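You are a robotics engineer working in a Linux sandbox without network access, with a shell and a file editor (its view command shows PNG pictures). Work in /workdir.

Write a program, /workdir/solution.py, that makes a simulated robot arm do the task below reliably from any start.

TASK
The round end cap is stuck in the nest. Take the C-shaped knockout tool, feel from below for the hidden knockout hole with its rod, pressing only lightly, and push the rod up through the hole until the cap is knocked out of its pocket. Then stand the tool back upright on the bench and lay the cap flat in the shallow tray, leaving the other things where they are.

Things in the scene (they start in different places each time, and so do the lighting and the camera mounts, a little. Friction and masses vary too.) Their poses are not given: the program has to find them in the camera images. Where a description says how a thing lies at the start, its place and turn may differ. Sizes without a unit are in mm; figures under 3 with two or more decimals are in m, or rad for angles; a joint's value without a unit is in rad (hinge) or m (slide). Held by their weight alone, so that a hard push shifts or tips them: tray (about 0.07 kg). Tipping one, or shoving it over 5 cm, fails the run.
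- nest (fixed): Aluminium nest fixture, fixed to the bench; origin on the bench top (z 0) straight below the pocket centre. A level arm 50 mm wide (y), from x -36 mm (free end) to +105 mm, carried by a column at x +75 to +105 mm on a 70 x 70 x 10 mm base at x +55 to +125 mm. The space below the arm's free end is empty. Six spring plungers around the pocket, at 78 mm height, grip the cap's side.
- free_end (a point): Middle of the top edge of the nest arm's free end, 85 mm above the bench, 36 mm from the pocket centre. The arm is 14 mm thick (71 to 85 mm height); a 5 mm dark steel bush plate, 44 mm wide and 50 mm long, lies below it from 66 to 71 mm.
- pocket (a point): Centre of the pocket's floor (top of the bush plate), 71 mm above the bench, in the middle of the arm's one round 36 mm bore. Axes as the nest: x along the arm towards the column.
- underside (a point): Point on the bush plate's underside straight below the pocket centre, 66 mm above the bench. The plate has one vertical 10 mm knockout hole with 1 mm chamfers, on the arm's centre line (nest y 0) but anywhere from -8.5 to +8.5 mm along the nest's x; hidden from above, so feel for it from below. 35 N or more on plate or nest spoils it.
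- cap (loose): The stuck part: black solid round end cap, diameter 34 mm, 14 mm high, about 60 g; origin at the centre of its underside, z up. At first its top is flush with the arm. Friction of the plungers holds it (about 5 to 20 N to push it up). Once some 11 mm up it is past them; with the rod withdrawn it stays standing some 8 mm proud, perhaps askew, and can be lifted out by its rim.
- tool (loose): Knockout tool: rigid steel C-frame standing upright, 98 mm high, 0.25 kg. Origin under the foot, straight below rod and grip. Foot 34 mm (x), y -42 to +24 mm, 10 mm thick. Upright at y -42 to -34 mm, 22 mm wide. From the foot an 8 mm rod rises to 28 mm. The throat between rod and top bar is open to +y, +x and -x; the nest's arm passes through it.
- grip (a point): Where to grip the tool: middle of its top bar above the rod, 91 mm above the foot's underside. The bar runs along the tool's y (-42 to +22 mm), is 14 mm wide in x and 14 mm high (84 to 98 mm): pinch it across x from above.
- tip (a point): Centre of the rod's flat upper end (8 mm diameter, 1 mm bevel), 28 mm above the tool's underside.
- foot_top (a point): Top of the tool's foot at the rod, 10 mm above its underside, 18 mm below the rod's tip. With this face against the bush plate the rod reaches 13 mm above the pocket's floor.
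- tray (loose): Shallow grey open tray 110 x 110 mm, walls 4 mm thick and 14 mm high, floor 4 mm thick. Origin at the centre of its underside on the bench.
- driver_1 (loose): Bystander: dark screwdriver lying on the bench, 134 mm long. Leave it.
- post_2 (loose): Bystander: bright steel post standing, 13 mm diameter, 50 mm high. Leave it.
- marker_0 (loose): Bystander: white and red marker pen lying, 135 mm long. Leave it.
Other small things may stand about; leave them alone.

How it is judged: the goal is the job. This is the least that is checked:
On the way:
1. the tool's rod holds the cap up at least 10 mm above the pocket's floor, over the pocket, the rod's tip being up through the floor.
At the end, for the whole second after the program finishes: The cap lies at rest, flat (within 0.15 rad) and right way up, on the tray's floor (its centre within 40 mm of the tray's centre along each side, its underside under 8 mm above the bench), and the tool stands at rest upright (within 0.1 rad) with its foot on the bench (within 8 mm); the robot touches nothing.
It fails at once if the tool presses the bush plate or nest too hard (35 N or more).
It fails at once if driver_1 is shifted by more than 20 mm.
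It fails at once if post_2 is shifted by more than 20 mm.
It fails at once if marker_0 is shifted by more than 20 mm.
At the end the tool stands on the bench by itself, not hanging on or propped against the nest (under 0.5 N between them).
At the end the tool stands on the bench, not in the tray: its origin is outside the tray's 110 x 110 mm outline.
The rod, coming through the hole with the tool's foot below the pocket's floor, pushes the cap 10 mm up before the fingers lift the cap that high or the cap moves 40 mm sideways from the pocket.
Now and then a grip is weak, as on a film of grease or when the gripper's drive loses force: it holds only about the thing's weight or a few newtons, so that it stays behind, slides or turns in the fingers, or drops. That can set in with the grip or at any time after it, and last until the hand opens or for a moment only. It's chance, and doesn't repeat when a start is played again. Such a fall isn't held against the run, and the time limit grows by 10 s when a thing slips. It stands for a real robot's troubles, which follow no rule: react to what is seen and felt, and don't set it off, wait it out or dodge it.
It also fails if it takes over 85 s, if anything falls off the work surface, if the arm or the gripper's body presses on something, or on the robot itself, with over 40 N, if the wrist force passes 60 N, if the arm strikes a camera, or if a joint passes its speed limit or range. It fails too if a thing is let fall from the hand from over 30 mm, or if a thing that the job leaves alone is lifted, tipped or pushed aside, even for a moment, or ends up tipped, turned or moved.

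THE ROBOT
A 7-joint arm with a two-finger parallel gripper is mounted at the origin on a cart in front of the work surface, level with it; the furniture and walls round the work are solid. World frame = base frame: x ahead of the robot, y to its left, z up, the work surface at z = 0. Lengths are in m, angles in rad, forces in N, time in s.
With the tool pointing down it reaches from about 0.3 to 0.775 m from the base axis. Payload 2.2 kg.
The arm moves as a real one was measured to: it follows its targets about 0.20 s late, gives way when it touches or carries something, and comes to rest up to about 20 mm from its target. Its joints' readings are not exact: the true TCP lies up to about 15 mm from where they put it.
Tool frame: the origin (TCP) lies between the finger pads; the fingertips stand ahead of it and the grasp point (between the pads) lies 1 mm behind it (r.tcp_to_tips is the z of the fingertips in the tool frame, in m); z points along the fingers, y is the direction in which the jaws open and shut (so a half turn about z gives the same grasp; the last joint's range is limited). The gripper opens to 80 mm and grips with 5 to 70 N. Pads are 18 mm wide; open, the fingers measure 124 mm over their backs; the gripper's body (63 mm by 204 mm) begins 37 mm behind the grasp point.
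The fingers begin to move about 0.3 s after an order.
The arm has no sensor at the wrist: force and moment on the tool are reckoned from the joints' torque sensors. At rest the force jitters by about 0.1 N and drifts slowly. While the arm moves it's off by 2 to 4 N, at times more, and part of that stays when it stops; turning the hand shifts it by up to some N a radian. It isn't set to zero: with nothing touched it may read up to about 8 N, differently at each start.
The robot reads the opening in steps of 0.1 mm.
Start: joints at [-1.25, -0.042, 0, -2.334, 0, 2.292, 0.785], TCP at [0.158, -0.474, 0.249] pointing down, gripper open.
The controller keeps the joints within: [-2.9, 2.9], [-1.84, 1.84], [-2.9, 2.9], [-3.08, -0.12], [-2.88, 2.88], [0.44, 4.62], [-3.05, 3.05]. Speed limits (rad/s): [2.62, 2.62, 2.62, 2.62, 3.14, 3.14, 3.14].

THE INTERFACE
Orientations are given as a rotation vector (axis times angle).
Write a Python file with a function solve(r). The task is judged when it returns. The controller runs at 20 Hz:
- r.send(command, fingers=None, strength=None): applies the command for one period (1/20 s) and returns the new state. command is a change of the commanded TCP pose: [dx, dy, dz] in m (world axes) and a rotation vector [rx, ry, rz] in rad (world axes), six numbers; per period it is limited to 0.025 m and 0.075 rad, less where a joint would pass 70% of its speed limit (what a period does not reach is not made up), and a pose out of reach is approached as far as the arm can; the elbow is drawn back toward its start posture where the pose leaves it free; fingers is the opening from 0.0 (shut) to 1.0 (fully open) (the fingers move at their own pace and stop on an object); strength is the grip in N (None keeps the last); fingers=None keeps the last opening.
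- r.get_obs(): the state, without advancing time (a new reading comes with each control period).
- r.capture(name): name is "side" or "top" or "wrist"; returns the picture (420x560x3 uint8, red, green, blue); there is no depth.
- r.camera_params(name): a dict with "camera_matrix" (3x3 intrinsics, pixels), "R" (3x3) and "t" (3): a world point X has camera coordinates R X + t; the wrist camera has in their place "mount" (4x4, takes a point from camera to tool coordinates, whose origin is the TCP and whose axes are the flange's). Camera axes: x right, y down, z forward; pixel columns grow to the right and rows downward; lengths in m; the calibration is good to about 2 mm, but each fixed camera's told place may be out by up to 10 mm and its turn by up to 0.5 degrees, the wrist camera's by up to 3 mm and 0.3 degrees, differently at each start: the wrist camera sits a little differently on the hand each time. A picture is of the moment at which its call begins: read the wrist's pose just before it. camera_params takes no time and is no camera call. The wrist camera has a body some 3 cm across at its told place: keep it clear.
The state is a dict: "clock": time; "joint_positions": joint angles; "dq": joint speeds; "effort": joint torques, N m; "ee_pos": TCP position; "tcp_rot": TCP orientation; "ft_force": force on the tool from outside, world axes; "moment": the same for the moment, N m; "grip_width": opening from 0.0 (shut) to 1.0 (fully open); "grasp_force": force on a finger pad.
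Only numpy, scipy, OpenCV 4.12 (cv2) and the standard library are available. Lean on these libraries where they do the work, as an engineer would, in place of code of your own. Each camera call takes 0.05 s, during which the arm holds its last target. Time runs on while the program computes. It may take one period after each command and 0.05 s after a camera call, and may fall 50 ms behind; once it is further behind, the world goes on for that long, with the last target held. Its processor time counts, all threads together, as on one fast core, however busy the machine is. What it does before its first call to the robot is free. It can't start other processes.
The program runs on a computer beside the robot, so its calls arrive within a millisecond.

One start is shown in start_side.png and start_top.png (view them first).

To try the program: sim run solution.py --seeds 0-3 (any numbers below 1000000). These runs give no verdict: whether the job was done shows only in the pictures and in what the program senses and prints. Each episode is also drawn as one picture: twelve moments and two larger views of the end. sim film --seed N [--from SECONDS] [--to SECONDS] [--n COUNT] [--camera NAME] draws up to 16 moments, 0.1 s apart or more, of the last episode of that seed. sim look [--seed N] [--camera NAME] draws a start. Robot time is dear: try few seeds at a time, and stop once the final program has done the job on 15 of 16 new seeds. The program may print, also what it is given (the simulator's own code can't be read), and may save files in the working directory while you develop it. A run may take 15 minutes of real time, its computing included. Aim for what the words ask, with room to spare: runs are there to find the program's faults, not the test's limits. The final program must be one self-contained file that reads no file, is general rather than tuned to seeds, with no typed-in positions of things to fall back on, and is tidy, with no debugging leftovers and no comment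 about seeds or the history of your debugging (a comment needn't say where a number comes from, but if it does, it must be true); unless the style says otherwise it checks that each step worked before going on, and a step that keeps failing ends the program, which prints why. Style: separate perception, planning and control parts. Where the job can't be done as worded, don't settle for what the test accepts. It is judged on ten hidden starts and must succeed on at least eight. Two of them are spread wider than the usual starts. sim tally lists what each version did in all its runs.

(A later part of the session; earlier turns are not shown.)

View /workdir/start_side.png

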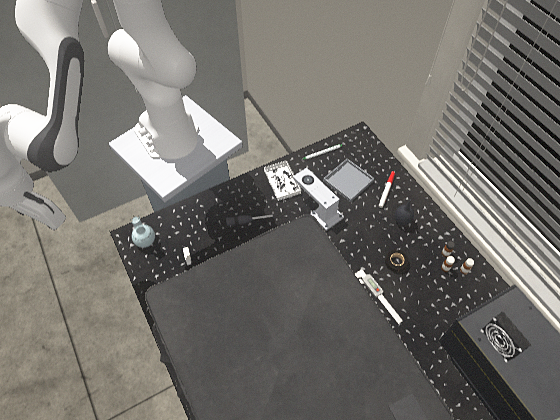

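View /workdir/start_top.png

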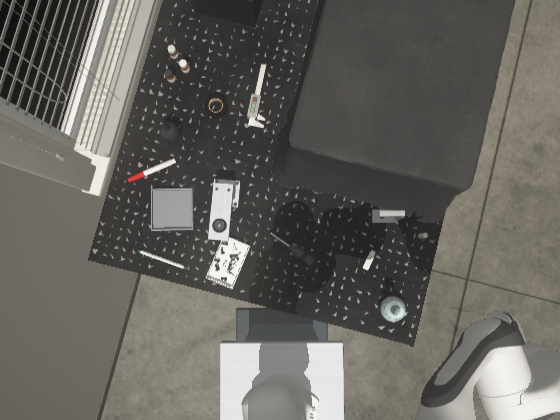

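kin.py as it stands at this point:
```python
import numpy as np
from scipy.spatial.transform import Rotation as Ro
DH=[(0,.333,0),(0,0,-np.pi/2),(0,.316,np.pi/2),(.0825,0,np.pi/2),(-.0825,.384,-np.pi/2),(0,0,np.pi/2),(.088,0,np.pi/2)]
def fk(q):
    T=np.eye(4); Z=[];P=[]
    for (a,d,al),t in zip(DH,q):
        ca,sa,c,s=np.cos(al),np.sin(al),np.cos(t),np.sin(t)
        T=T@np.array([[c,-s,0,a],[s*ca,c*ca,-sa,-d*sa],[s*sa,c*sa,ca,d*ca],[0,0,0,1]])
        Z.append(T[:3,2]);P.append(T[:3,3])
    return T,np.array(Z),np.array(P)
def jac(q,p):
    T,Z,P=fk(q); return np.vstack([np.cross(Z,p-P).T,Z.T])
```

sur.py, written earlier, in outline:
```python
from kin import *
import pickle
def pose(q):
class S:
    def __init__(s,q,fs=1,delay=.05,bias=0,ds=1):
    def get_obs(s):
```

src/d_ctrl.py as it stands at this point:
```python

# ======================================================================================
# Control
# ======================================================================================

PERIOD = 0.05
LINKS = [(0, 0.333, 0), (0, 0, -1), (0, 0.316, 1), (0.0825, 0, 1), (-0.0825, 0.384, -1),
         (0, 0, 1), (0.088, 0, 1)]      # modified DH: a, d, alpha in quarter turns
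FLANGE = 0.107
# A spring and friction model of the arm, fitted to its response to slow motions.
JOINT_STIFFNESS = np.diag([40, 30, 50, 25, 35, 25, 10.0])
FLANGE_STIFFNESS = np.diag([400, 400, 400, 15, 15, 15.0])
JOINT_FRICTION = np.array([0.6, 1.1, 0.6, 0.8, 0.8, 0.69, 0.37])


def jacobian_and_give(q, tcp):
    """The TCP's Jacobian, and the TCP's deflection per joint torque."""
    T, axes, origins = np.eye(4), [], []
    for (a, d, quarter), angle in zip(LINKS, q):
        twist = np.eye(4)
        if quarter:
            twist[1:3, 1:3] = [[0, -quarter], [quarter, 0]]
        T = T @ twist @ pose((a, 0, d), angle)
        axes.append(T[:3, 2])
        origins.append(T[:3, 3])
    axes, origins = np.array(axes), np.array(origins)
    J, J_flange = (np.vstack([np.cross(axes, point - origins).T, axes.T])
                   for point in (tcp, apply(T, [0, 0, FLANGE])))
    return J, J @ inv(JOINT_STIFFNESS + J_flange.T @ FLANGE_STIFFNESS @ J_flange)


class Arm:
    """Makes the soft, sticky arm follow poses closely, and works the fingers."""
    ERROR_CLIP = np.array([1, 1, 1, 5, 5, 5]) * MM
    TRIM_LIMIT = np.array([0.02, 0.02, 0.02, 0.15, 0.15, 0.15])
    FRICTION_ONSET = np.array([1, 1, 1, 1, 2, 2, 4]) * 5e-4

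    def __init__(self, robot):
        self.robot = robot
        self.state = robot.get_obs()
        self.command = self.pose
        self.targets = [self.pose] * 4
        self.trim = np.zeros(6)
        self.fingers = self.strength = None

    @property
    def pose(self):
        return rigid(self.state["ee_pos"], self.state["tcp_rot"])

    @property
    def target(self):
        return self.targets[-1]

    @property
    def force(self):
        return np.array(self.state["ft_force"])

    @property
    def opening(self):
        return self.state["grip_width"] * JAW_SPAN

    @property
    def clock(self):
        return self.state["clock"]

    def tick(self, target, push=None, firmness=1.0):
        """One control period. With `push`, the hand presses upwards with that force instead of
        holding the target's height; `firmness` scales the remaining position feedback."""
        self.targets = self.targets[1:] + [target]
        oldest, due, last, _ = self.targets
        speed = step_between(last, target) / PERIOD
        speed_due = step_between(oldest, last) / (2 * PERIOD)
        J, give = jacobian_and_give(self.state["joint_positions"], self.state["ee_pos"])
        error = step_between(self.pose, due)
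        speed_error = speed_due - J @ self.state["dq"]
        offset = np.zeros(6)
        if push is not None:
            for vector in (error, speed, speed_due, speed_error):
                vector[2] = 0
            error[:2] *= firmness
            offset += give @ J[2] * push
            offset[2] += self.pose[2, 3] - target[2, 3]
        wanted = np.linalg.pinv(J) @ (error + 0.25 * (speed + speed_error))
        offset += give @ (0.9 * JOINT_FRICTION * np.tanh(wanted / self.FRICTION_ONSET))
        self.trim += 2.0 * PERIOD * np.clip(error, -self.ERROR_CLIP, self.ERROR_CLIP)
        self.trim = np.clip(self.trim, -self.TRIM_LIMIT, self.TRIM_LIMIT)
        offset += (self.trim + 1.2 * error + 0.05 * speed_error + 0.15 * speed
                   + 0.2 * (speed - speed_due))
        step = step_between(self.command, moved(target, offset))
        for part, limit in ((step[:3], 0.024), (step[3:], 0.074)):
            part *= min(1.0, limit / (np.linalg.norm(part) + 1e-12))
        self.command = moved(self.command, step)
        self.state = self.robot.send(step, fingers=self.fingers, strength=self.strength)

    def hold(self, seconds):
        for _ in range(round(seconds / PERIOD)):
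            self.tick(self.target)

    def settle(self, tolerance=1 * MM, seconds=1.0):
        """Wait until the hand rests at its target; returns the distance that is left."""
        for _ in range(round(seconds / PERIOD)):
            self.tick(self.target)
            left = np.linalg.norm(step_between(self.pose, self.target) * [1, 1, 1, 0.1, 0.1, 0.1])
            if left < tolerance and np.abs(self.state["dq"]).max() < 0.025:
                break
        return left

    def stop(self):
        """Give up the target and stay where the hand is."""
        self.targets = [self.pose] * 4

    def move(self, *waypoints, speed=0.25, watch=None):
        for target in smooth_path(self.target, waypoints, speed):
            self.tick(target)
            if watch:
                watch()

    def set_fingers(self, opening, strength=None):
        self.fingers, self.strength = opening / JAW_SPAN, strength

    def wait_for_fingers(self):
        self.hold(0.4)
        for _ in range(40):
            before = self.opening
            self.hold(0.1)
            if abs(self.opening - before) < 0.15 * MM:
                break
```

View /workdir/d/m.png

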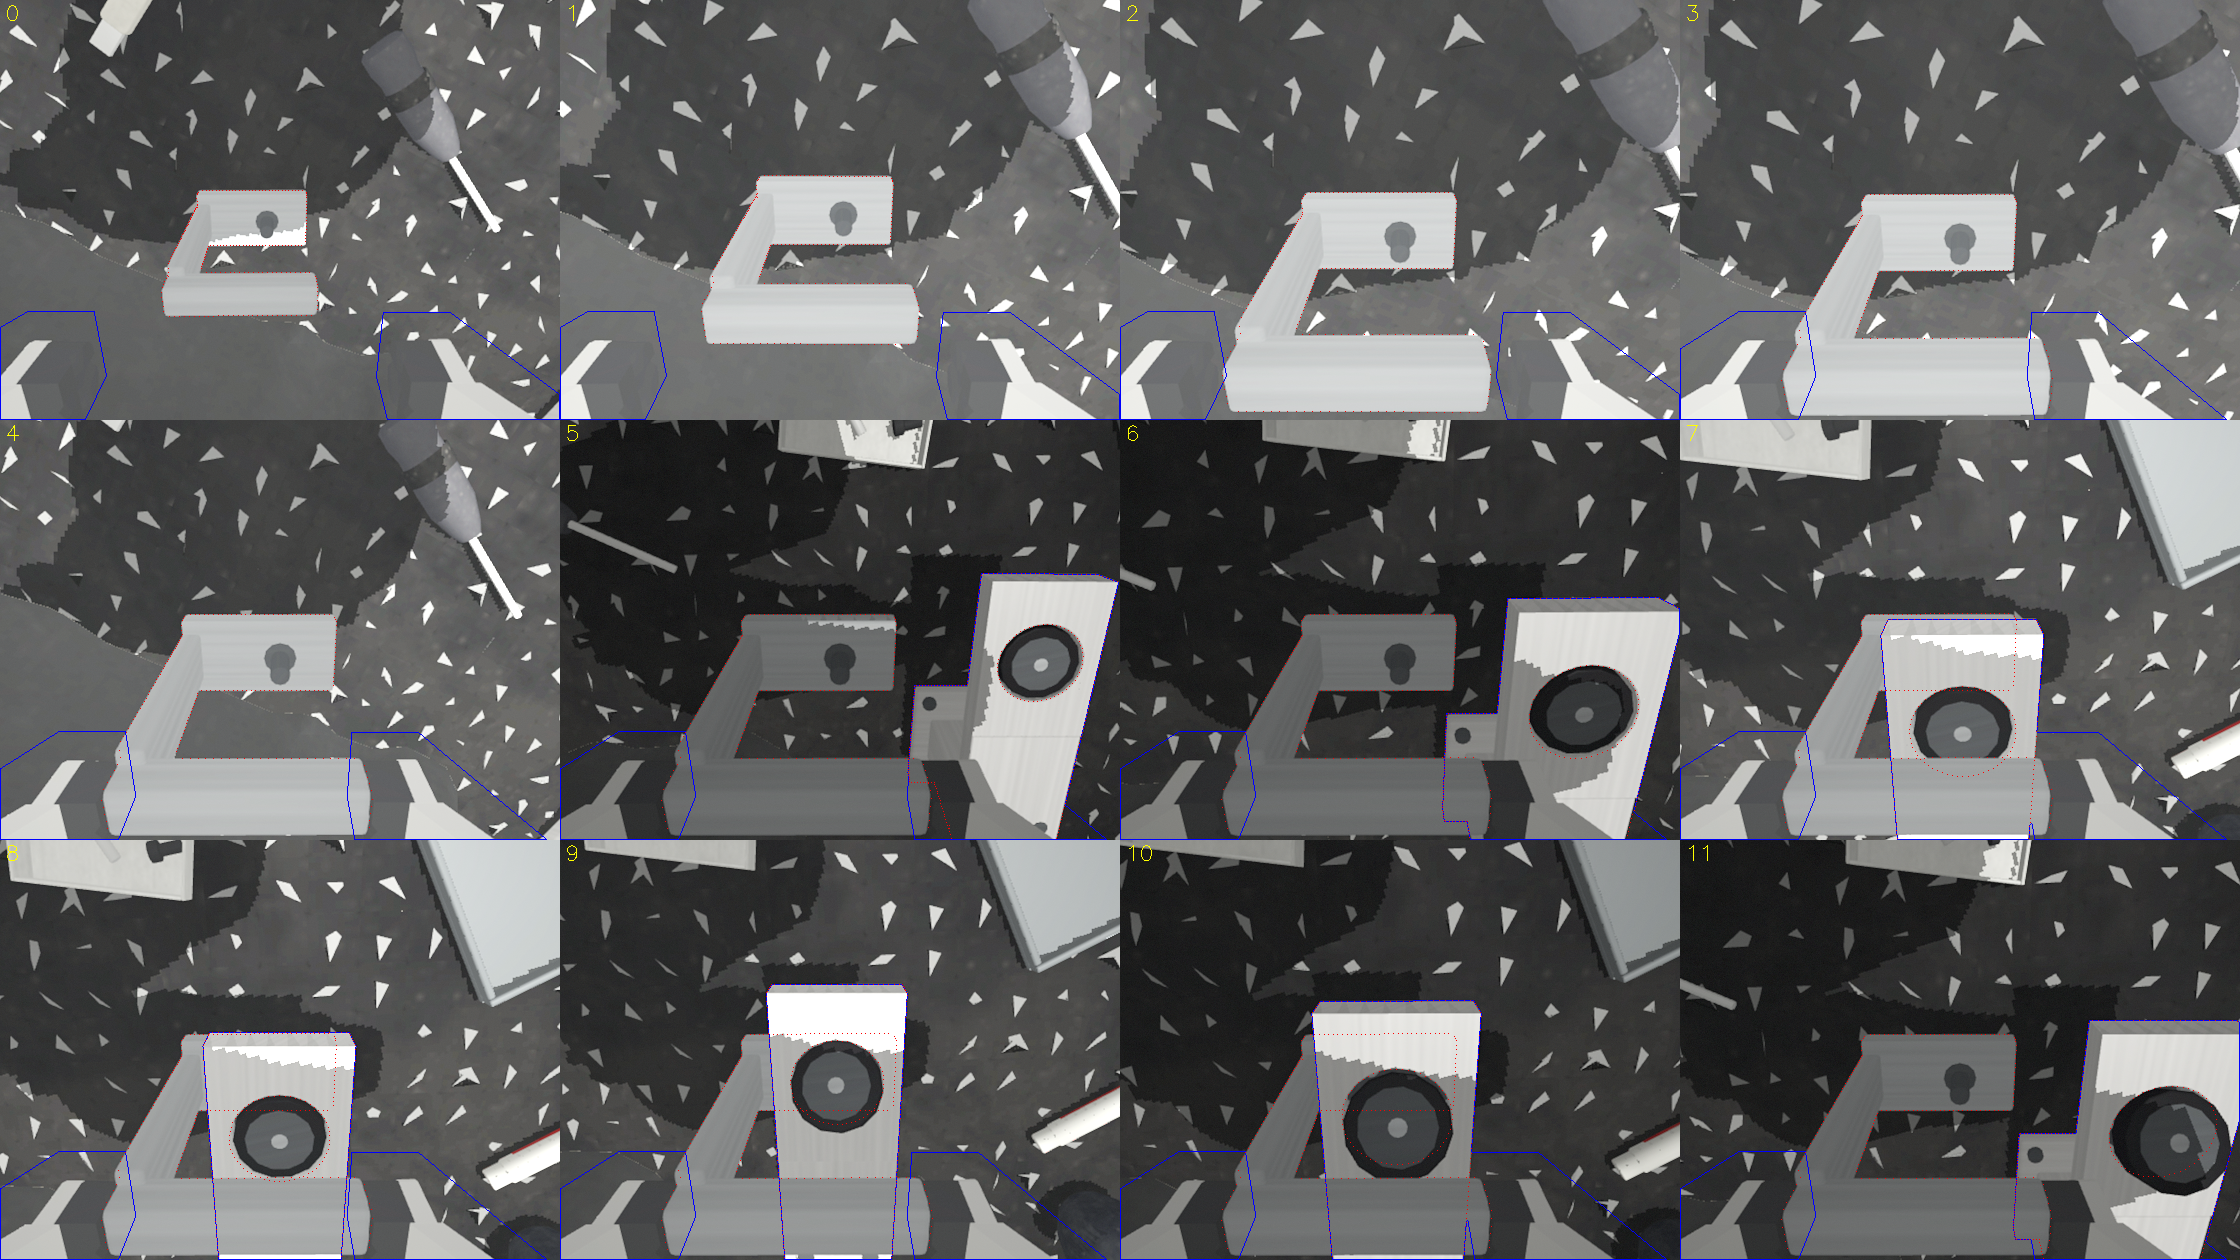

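```bash
cd /workdir; cp d/x.pkl d/x0.pkl; cat > sur2.py <<'E'
import pickle,sys
exec(''.join(open(f'src/{n}.py').read() for n in ('a_geom','c_plan','d_ctrl')))
from kin import fk,jac,Ro
from sur import Kq,Dq,Kx,Dx
import sur
MASS=[4.97,.65,3.23,3.59,1.23,1.67,1.6]
class S(sur.S):
    def __init__(s,q,P,fs=1,bias=0):
        super().__init__(q,fs=fs,delay=P[0],bias=bias);s.P=P;s.qf=q.copy()
    def send(s,c,**k):
        P=s.P
        s.p=s.p+c[:3];s.R=Ro.from_rotvec(c[3:])*s.R
        for _ in range(2):
            p,R=sur.pose(s.qc);s.qc=s.qc+np.linalg.pinv(jac(s.qc,p))@np.r_[s.p-p,(s.R*R.inv()).as_rotvec()]
        T,Z,O=fk(s.q);J=jac(s.q,T[:3,3]+.107*T[:3,2]);K=J.T@(Kx[:,None]*J)+np.diag(Kq);D=J.T@(Dx[:,None]*J)*P[2]+np.diag(Dq)*P[3]
        M=np.diag([P[4]]*4+[P[5]]*3);C=list((O[:-1]+O[1:])/2)+[T[:3,3]+.1*T[:3,2]]
        for i in range(7):
            Ji=np.cross(Z,C[i]-O).T;Ji[:,i+1:]=0;M=M+P[6]*MASS[i]*Ji.T@Ji
        h=.005;A=M/h+D
        for _ in range(10):
            s.buf.append(s.qc);s.qf=s.qf+(s.buf.pop(0)-s.qf)*min(1,h/P[1]);b=K@(s.qf-s.q)+M@s.dq/h+s.bias;v=s.dq
            for it in range(4):
              for j in range(7):
                x=b[j]-A[j]@v+A[j,j]*v[j];v[j]=np.sign(x)*max(0,abs(x)-s.f[j])/A[j,j]
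            s.q=s.q+h*v
        s.t+=.05;return s.get_obs()
log,_=pickle.load(open('d/x0.pkl','rb'));log=[o for o in log if not o['tag']]
class Rep:
    i=0;steps=[]
    def get_obs(s): return log[0]
    def send(s,c,**k): s.steps.append(c.copy());s.i+=1;return log[s.i]
rp=Rep();a=Arm(rp);a.targets=[log[0]['target']]*4
for o in log[1:]: a.tick(o['target'])
def cost(P,pr=False):
    E=[]
    for i0,i1 in ((95,200),(200,len(log)-1)):
        s=S(log[i0]['joint_positions'],P,fs=P[7]);e=[]
        for i in range(i0,i1):
            for _ in range(int(round((log[i+1]['clock']-log[i]['clock'])/.05))-1): s.send(np.zeros(6))
            o=s.send(rp.steps[i]);b=log[i+1]
            e.append(np.r_[o['ee_pos']-b['ee_pos'],.15*(Ro.from_rotvec(o['tcp_rot'])*Ro.from_rotvec(b['tcp_rot']).inv()).as_rotvec()])
        e=np.array(e)[12:];E.append(e[3:]-e[:-3])
    E=np.vstack(E)*1e3
    if pr: print(E.std(0))
    return np.sqrt((E**2).mean())
if __name__=='__main__':
  from multiprocessing import Pool
  np.set_printoptions(suppress=True,precision=3,linewidth=200)
  m=np.log([.04,.04,1.1,1.1,.4,.15,1,1]);sd=np.ones(8)*.4;sd[-1]=.1;rng=np.random.default_rng(0)
  with Pool(4) as pool:
    for it in range(12):
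        X=m+sd*rng.standard_normal((40,8));c=np.array(pool.map(cost,np.exp(X)));b=X[np.argsort(c)[:8]];m=b.mean(0);sd=.6*sd+.44*b.std(0)
        print(np.exp(m),np.sort(c)[:3],flush=True)
  cost(np.exp(m),True)
E
time OMP_NUM_THREADS=1 python3 sur2.py
```

```text
[0.043 0.037 0.904 1.088 0.448 0.142 1.002 0.951] [0.77  0.863 0.91 ]
[0.054 0.04  0.889 1.254 0.489 0.117 0.884 0.948] [0.524 0.633 0.681]
[0.053 0.039 0.878 1.273 0.493 0.117 0.912 0.971] [0.541 0.598 0.616]
[0.064 0.035 0.871 1.312 0.411 0.104 0.896 0.968] [0.484 0.612 0.631]
[0.071 0.028 0.96  1.156 0.363 0.114 0.982 0.977] [0.578 0.635 0.637]
[0.072 0.026 0.979 1.233 0.311 0.113 0.941 0.967] [0.581 0.583 0.632]
[0.07  0.028 0.998 1.089 0.231 0.1   0.991 0.97 ] [0.459 0.475 0.491]
[0.074 0.027 0.98  1.27  0.231 0.1   0.999 0.868] [0.442 0.468 0.49 ]
[0.071 0.028 1.001 1.205 0.209 0.104 0.974 0.829] [0.428 0.463 0.47 ]
[0.072 0.028 1.042 1.228 0.175 0.109 1.026 0.87 ] [0.434 0.471 0.475]
[0.072 0.029 1.052 1.205 0.226 0.103 1.002 0.856] [0.444 0.464 0.479]
[0.071 0.028 1.006 1.361 0.246 0.117 0.973 0.843] [0.434 0.466 0.472]
[0.461 0.641 0.551 0.233 0.268 0.361]

real	0m55.893s
user	3m4.444s
sys	0m0.162s
```

```bash
cd /workdir; python3 - <<'E'
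s=open('src/d_ctrl.py').read()
s=s.replace("0.25 * (speed + speed_error))","G[0] * speed + G[1] * speed_error)").replace("0.9 * JOINT_FRICTION * np.tanh(wanted / self.FRICTION_ONSET)","G[2] * JOINT_FRICTION * np.tanh(wanted / self.FRICTION_ONSET / G[3])").replace("2.0 * PERIOD * np.clip(error, -self.ERROR_CLIP, self.ERROR_CLIP)","G[4] * PERIOD * np.clip(error, -self.ERROR_CLIP*G[9], self.ERROR_CLIP*G[9])").replace("1.2 * error + 0.05 * speed_error + 0.15 * speed","G[5] * error + G[6] * speed_error + G[7] * speed").replace("0.2 * (speed - speed_due)","G[8] * (speed - speed_due)")
open('d/ctrl_g.py','w').write(s)
E
cat > tune2.py <<'E'
from sur2 import *
from multiprocessing import Pool
exec(open('d/ctrl_g.py').read())
np.set_printoptions(suppress=True,precision=3,linewidth=200)
def run(x,P,pr=False):
    global G;G=x
    s=S(np.array([.2,.15,.11,-2.35,0,2.5,-2.04]),P,fs=P[7],bias=np.array([0,.6,0,-.5,.1,.4,0]));a=Arm(s);a.hold(.5);out=[]
    for d,sp in [((-80,-100,30,0,0,400),.22),((50,80,-40,0,0,0),.15),((0,-4,0,0,0,0),.05),((-2,1,3,10,10,0),.05),((0,60,0,0,0,0),.08),((20,0,0,0,0,0),.008),((0,0,-30,0,0,0),.04)]:
        es=[]
        def w(): es.append(np.linalg.norm(step_between(a.pose,a.targets[1])*[1,1,1,.05,.05,.05])*1e3)
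        a.move(moved(a.target,np.array(d)*1e-3),speed=sp,watch=w);n=len(es)
        for i in range(14): a.tick(a.target);w()
        out.append([max(es[:n]),max(es[n+4:n+9]),max(es[n+9:])])
    out=np.array(out)
    if pr: print(out.T)
    return out[5,0]*.5+out[4,0]*.2+out[6,0]*.2+out[:,1].mean()+out[:,2].mean()+out[:2,0].max()*.08
PL=[[.07,.028,1,1.25,.22,.11,1,.85],[.08,.03,.95,1.1,.3,.11,1.1,.75],[.07,.028,1,1.25,.22,.11,1,1.15]]
def cost(x): return sum(run(x,p) for p in PL)
if __name__=='__main__':
  print(cost([.25,.25,.9,1,2,1.2,.05,.15,.2,1]))
  m=np.log([.25,.25,.8,1,2,.7,.05,.15,.2,1]);sd=np.ones(10)*.4;sd[2]=.1;rng=np.random.default_rng(0)
  with Pool(4) as pool:
    for it in range(10):
        X=m+sd*rng.standard_normal((36,10));c=np.array(pool.map(cost,np.exp(X)));b=X[np.argsort(c)[:8]];m=b.mean(0);sd=.6*sd+.44*b.std(0)
        print(np.exp(m),np.sort(c)[:3],flush=True)
  for p in PL: run(np.exp(m),p,True)
E
time OMP_NUM_THREADS=1 python3 tune2.py
```

```text
30.950501276982585
[0.29  0.251 0.766 0.853 1.787 0.6   0.043 0.111 0.141 1.017] [13.512 14.253 14.401]
[0.32  0.217 0.756 0.81  1.717 0.537 0.039 0.078 0.128 1.244] [11.978 12.529 12.687]
[0.277 0.236 0.758 0.603 1.569 0.564 0.039 0.073 0.151 0.994] [11.817 12.017 12.103]
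[0.241 0.274 0.817 0.514 1.518 0.581 0.032 0.074 0.151 0.869] [11.304 11.631 11.772]
[0.271 0.286 0.861 0.564 1.536 0.598 0.032 0.067 0.147 0.819] [10.868 11.333 11.338]
[0.294 0.282 0.865 0.501 1.217 0.762 0.027 0.059 0.129 0.841] [10.779 11.032 11.053]
[0.359 0.271 0.868 0.53  1.133 0.764 0.024 0.056 0.137 1.003] [10.52  10.837 10.875]
[0.329 0.254 0.852 0.497 1.184 0.796 0.024 0.055 0.16  1.002] [10.586 10.65  10.693]
[0.36  0.276 0.851 0.541 1.027 0.771 0.024 0.056 0.161 1.094] [10.582 10.737 10.845]
[0.338 0.272 0.861 0.538 1.237 0.78  0.025 0.056 0.164 1.128] [10.586 10.591 10.7  ]
[[8.42  4.767 0.822 1.2   3.226 0.654 0.77 ]
 [1.278 0.933 0.782 0.477 0.649 0.421 0.324]
 [0.984 0.364 0.492 0.219 0.646 0.379 0.315]]
[[9.106 5.043 0.841 1.261 3.45  0.95  1.328]
 [1.724 1.467 0.67  0.871 1.419 0.179 0.244]
 [1.06  0.784 0.323 0.217 1.111 0.179 0.244]]
[[9.308 6.405 1.16  2.185 3.013 0.951 1.213]
 [1.143 1.848 0.955 1.423 0.641 0.364 0.47 ]
 [1.025 1.046 0.807 1.224 0.303 0.362 0.489]]

real	2m26.352s
user	9m27.240s
sys	0m0.131s
```

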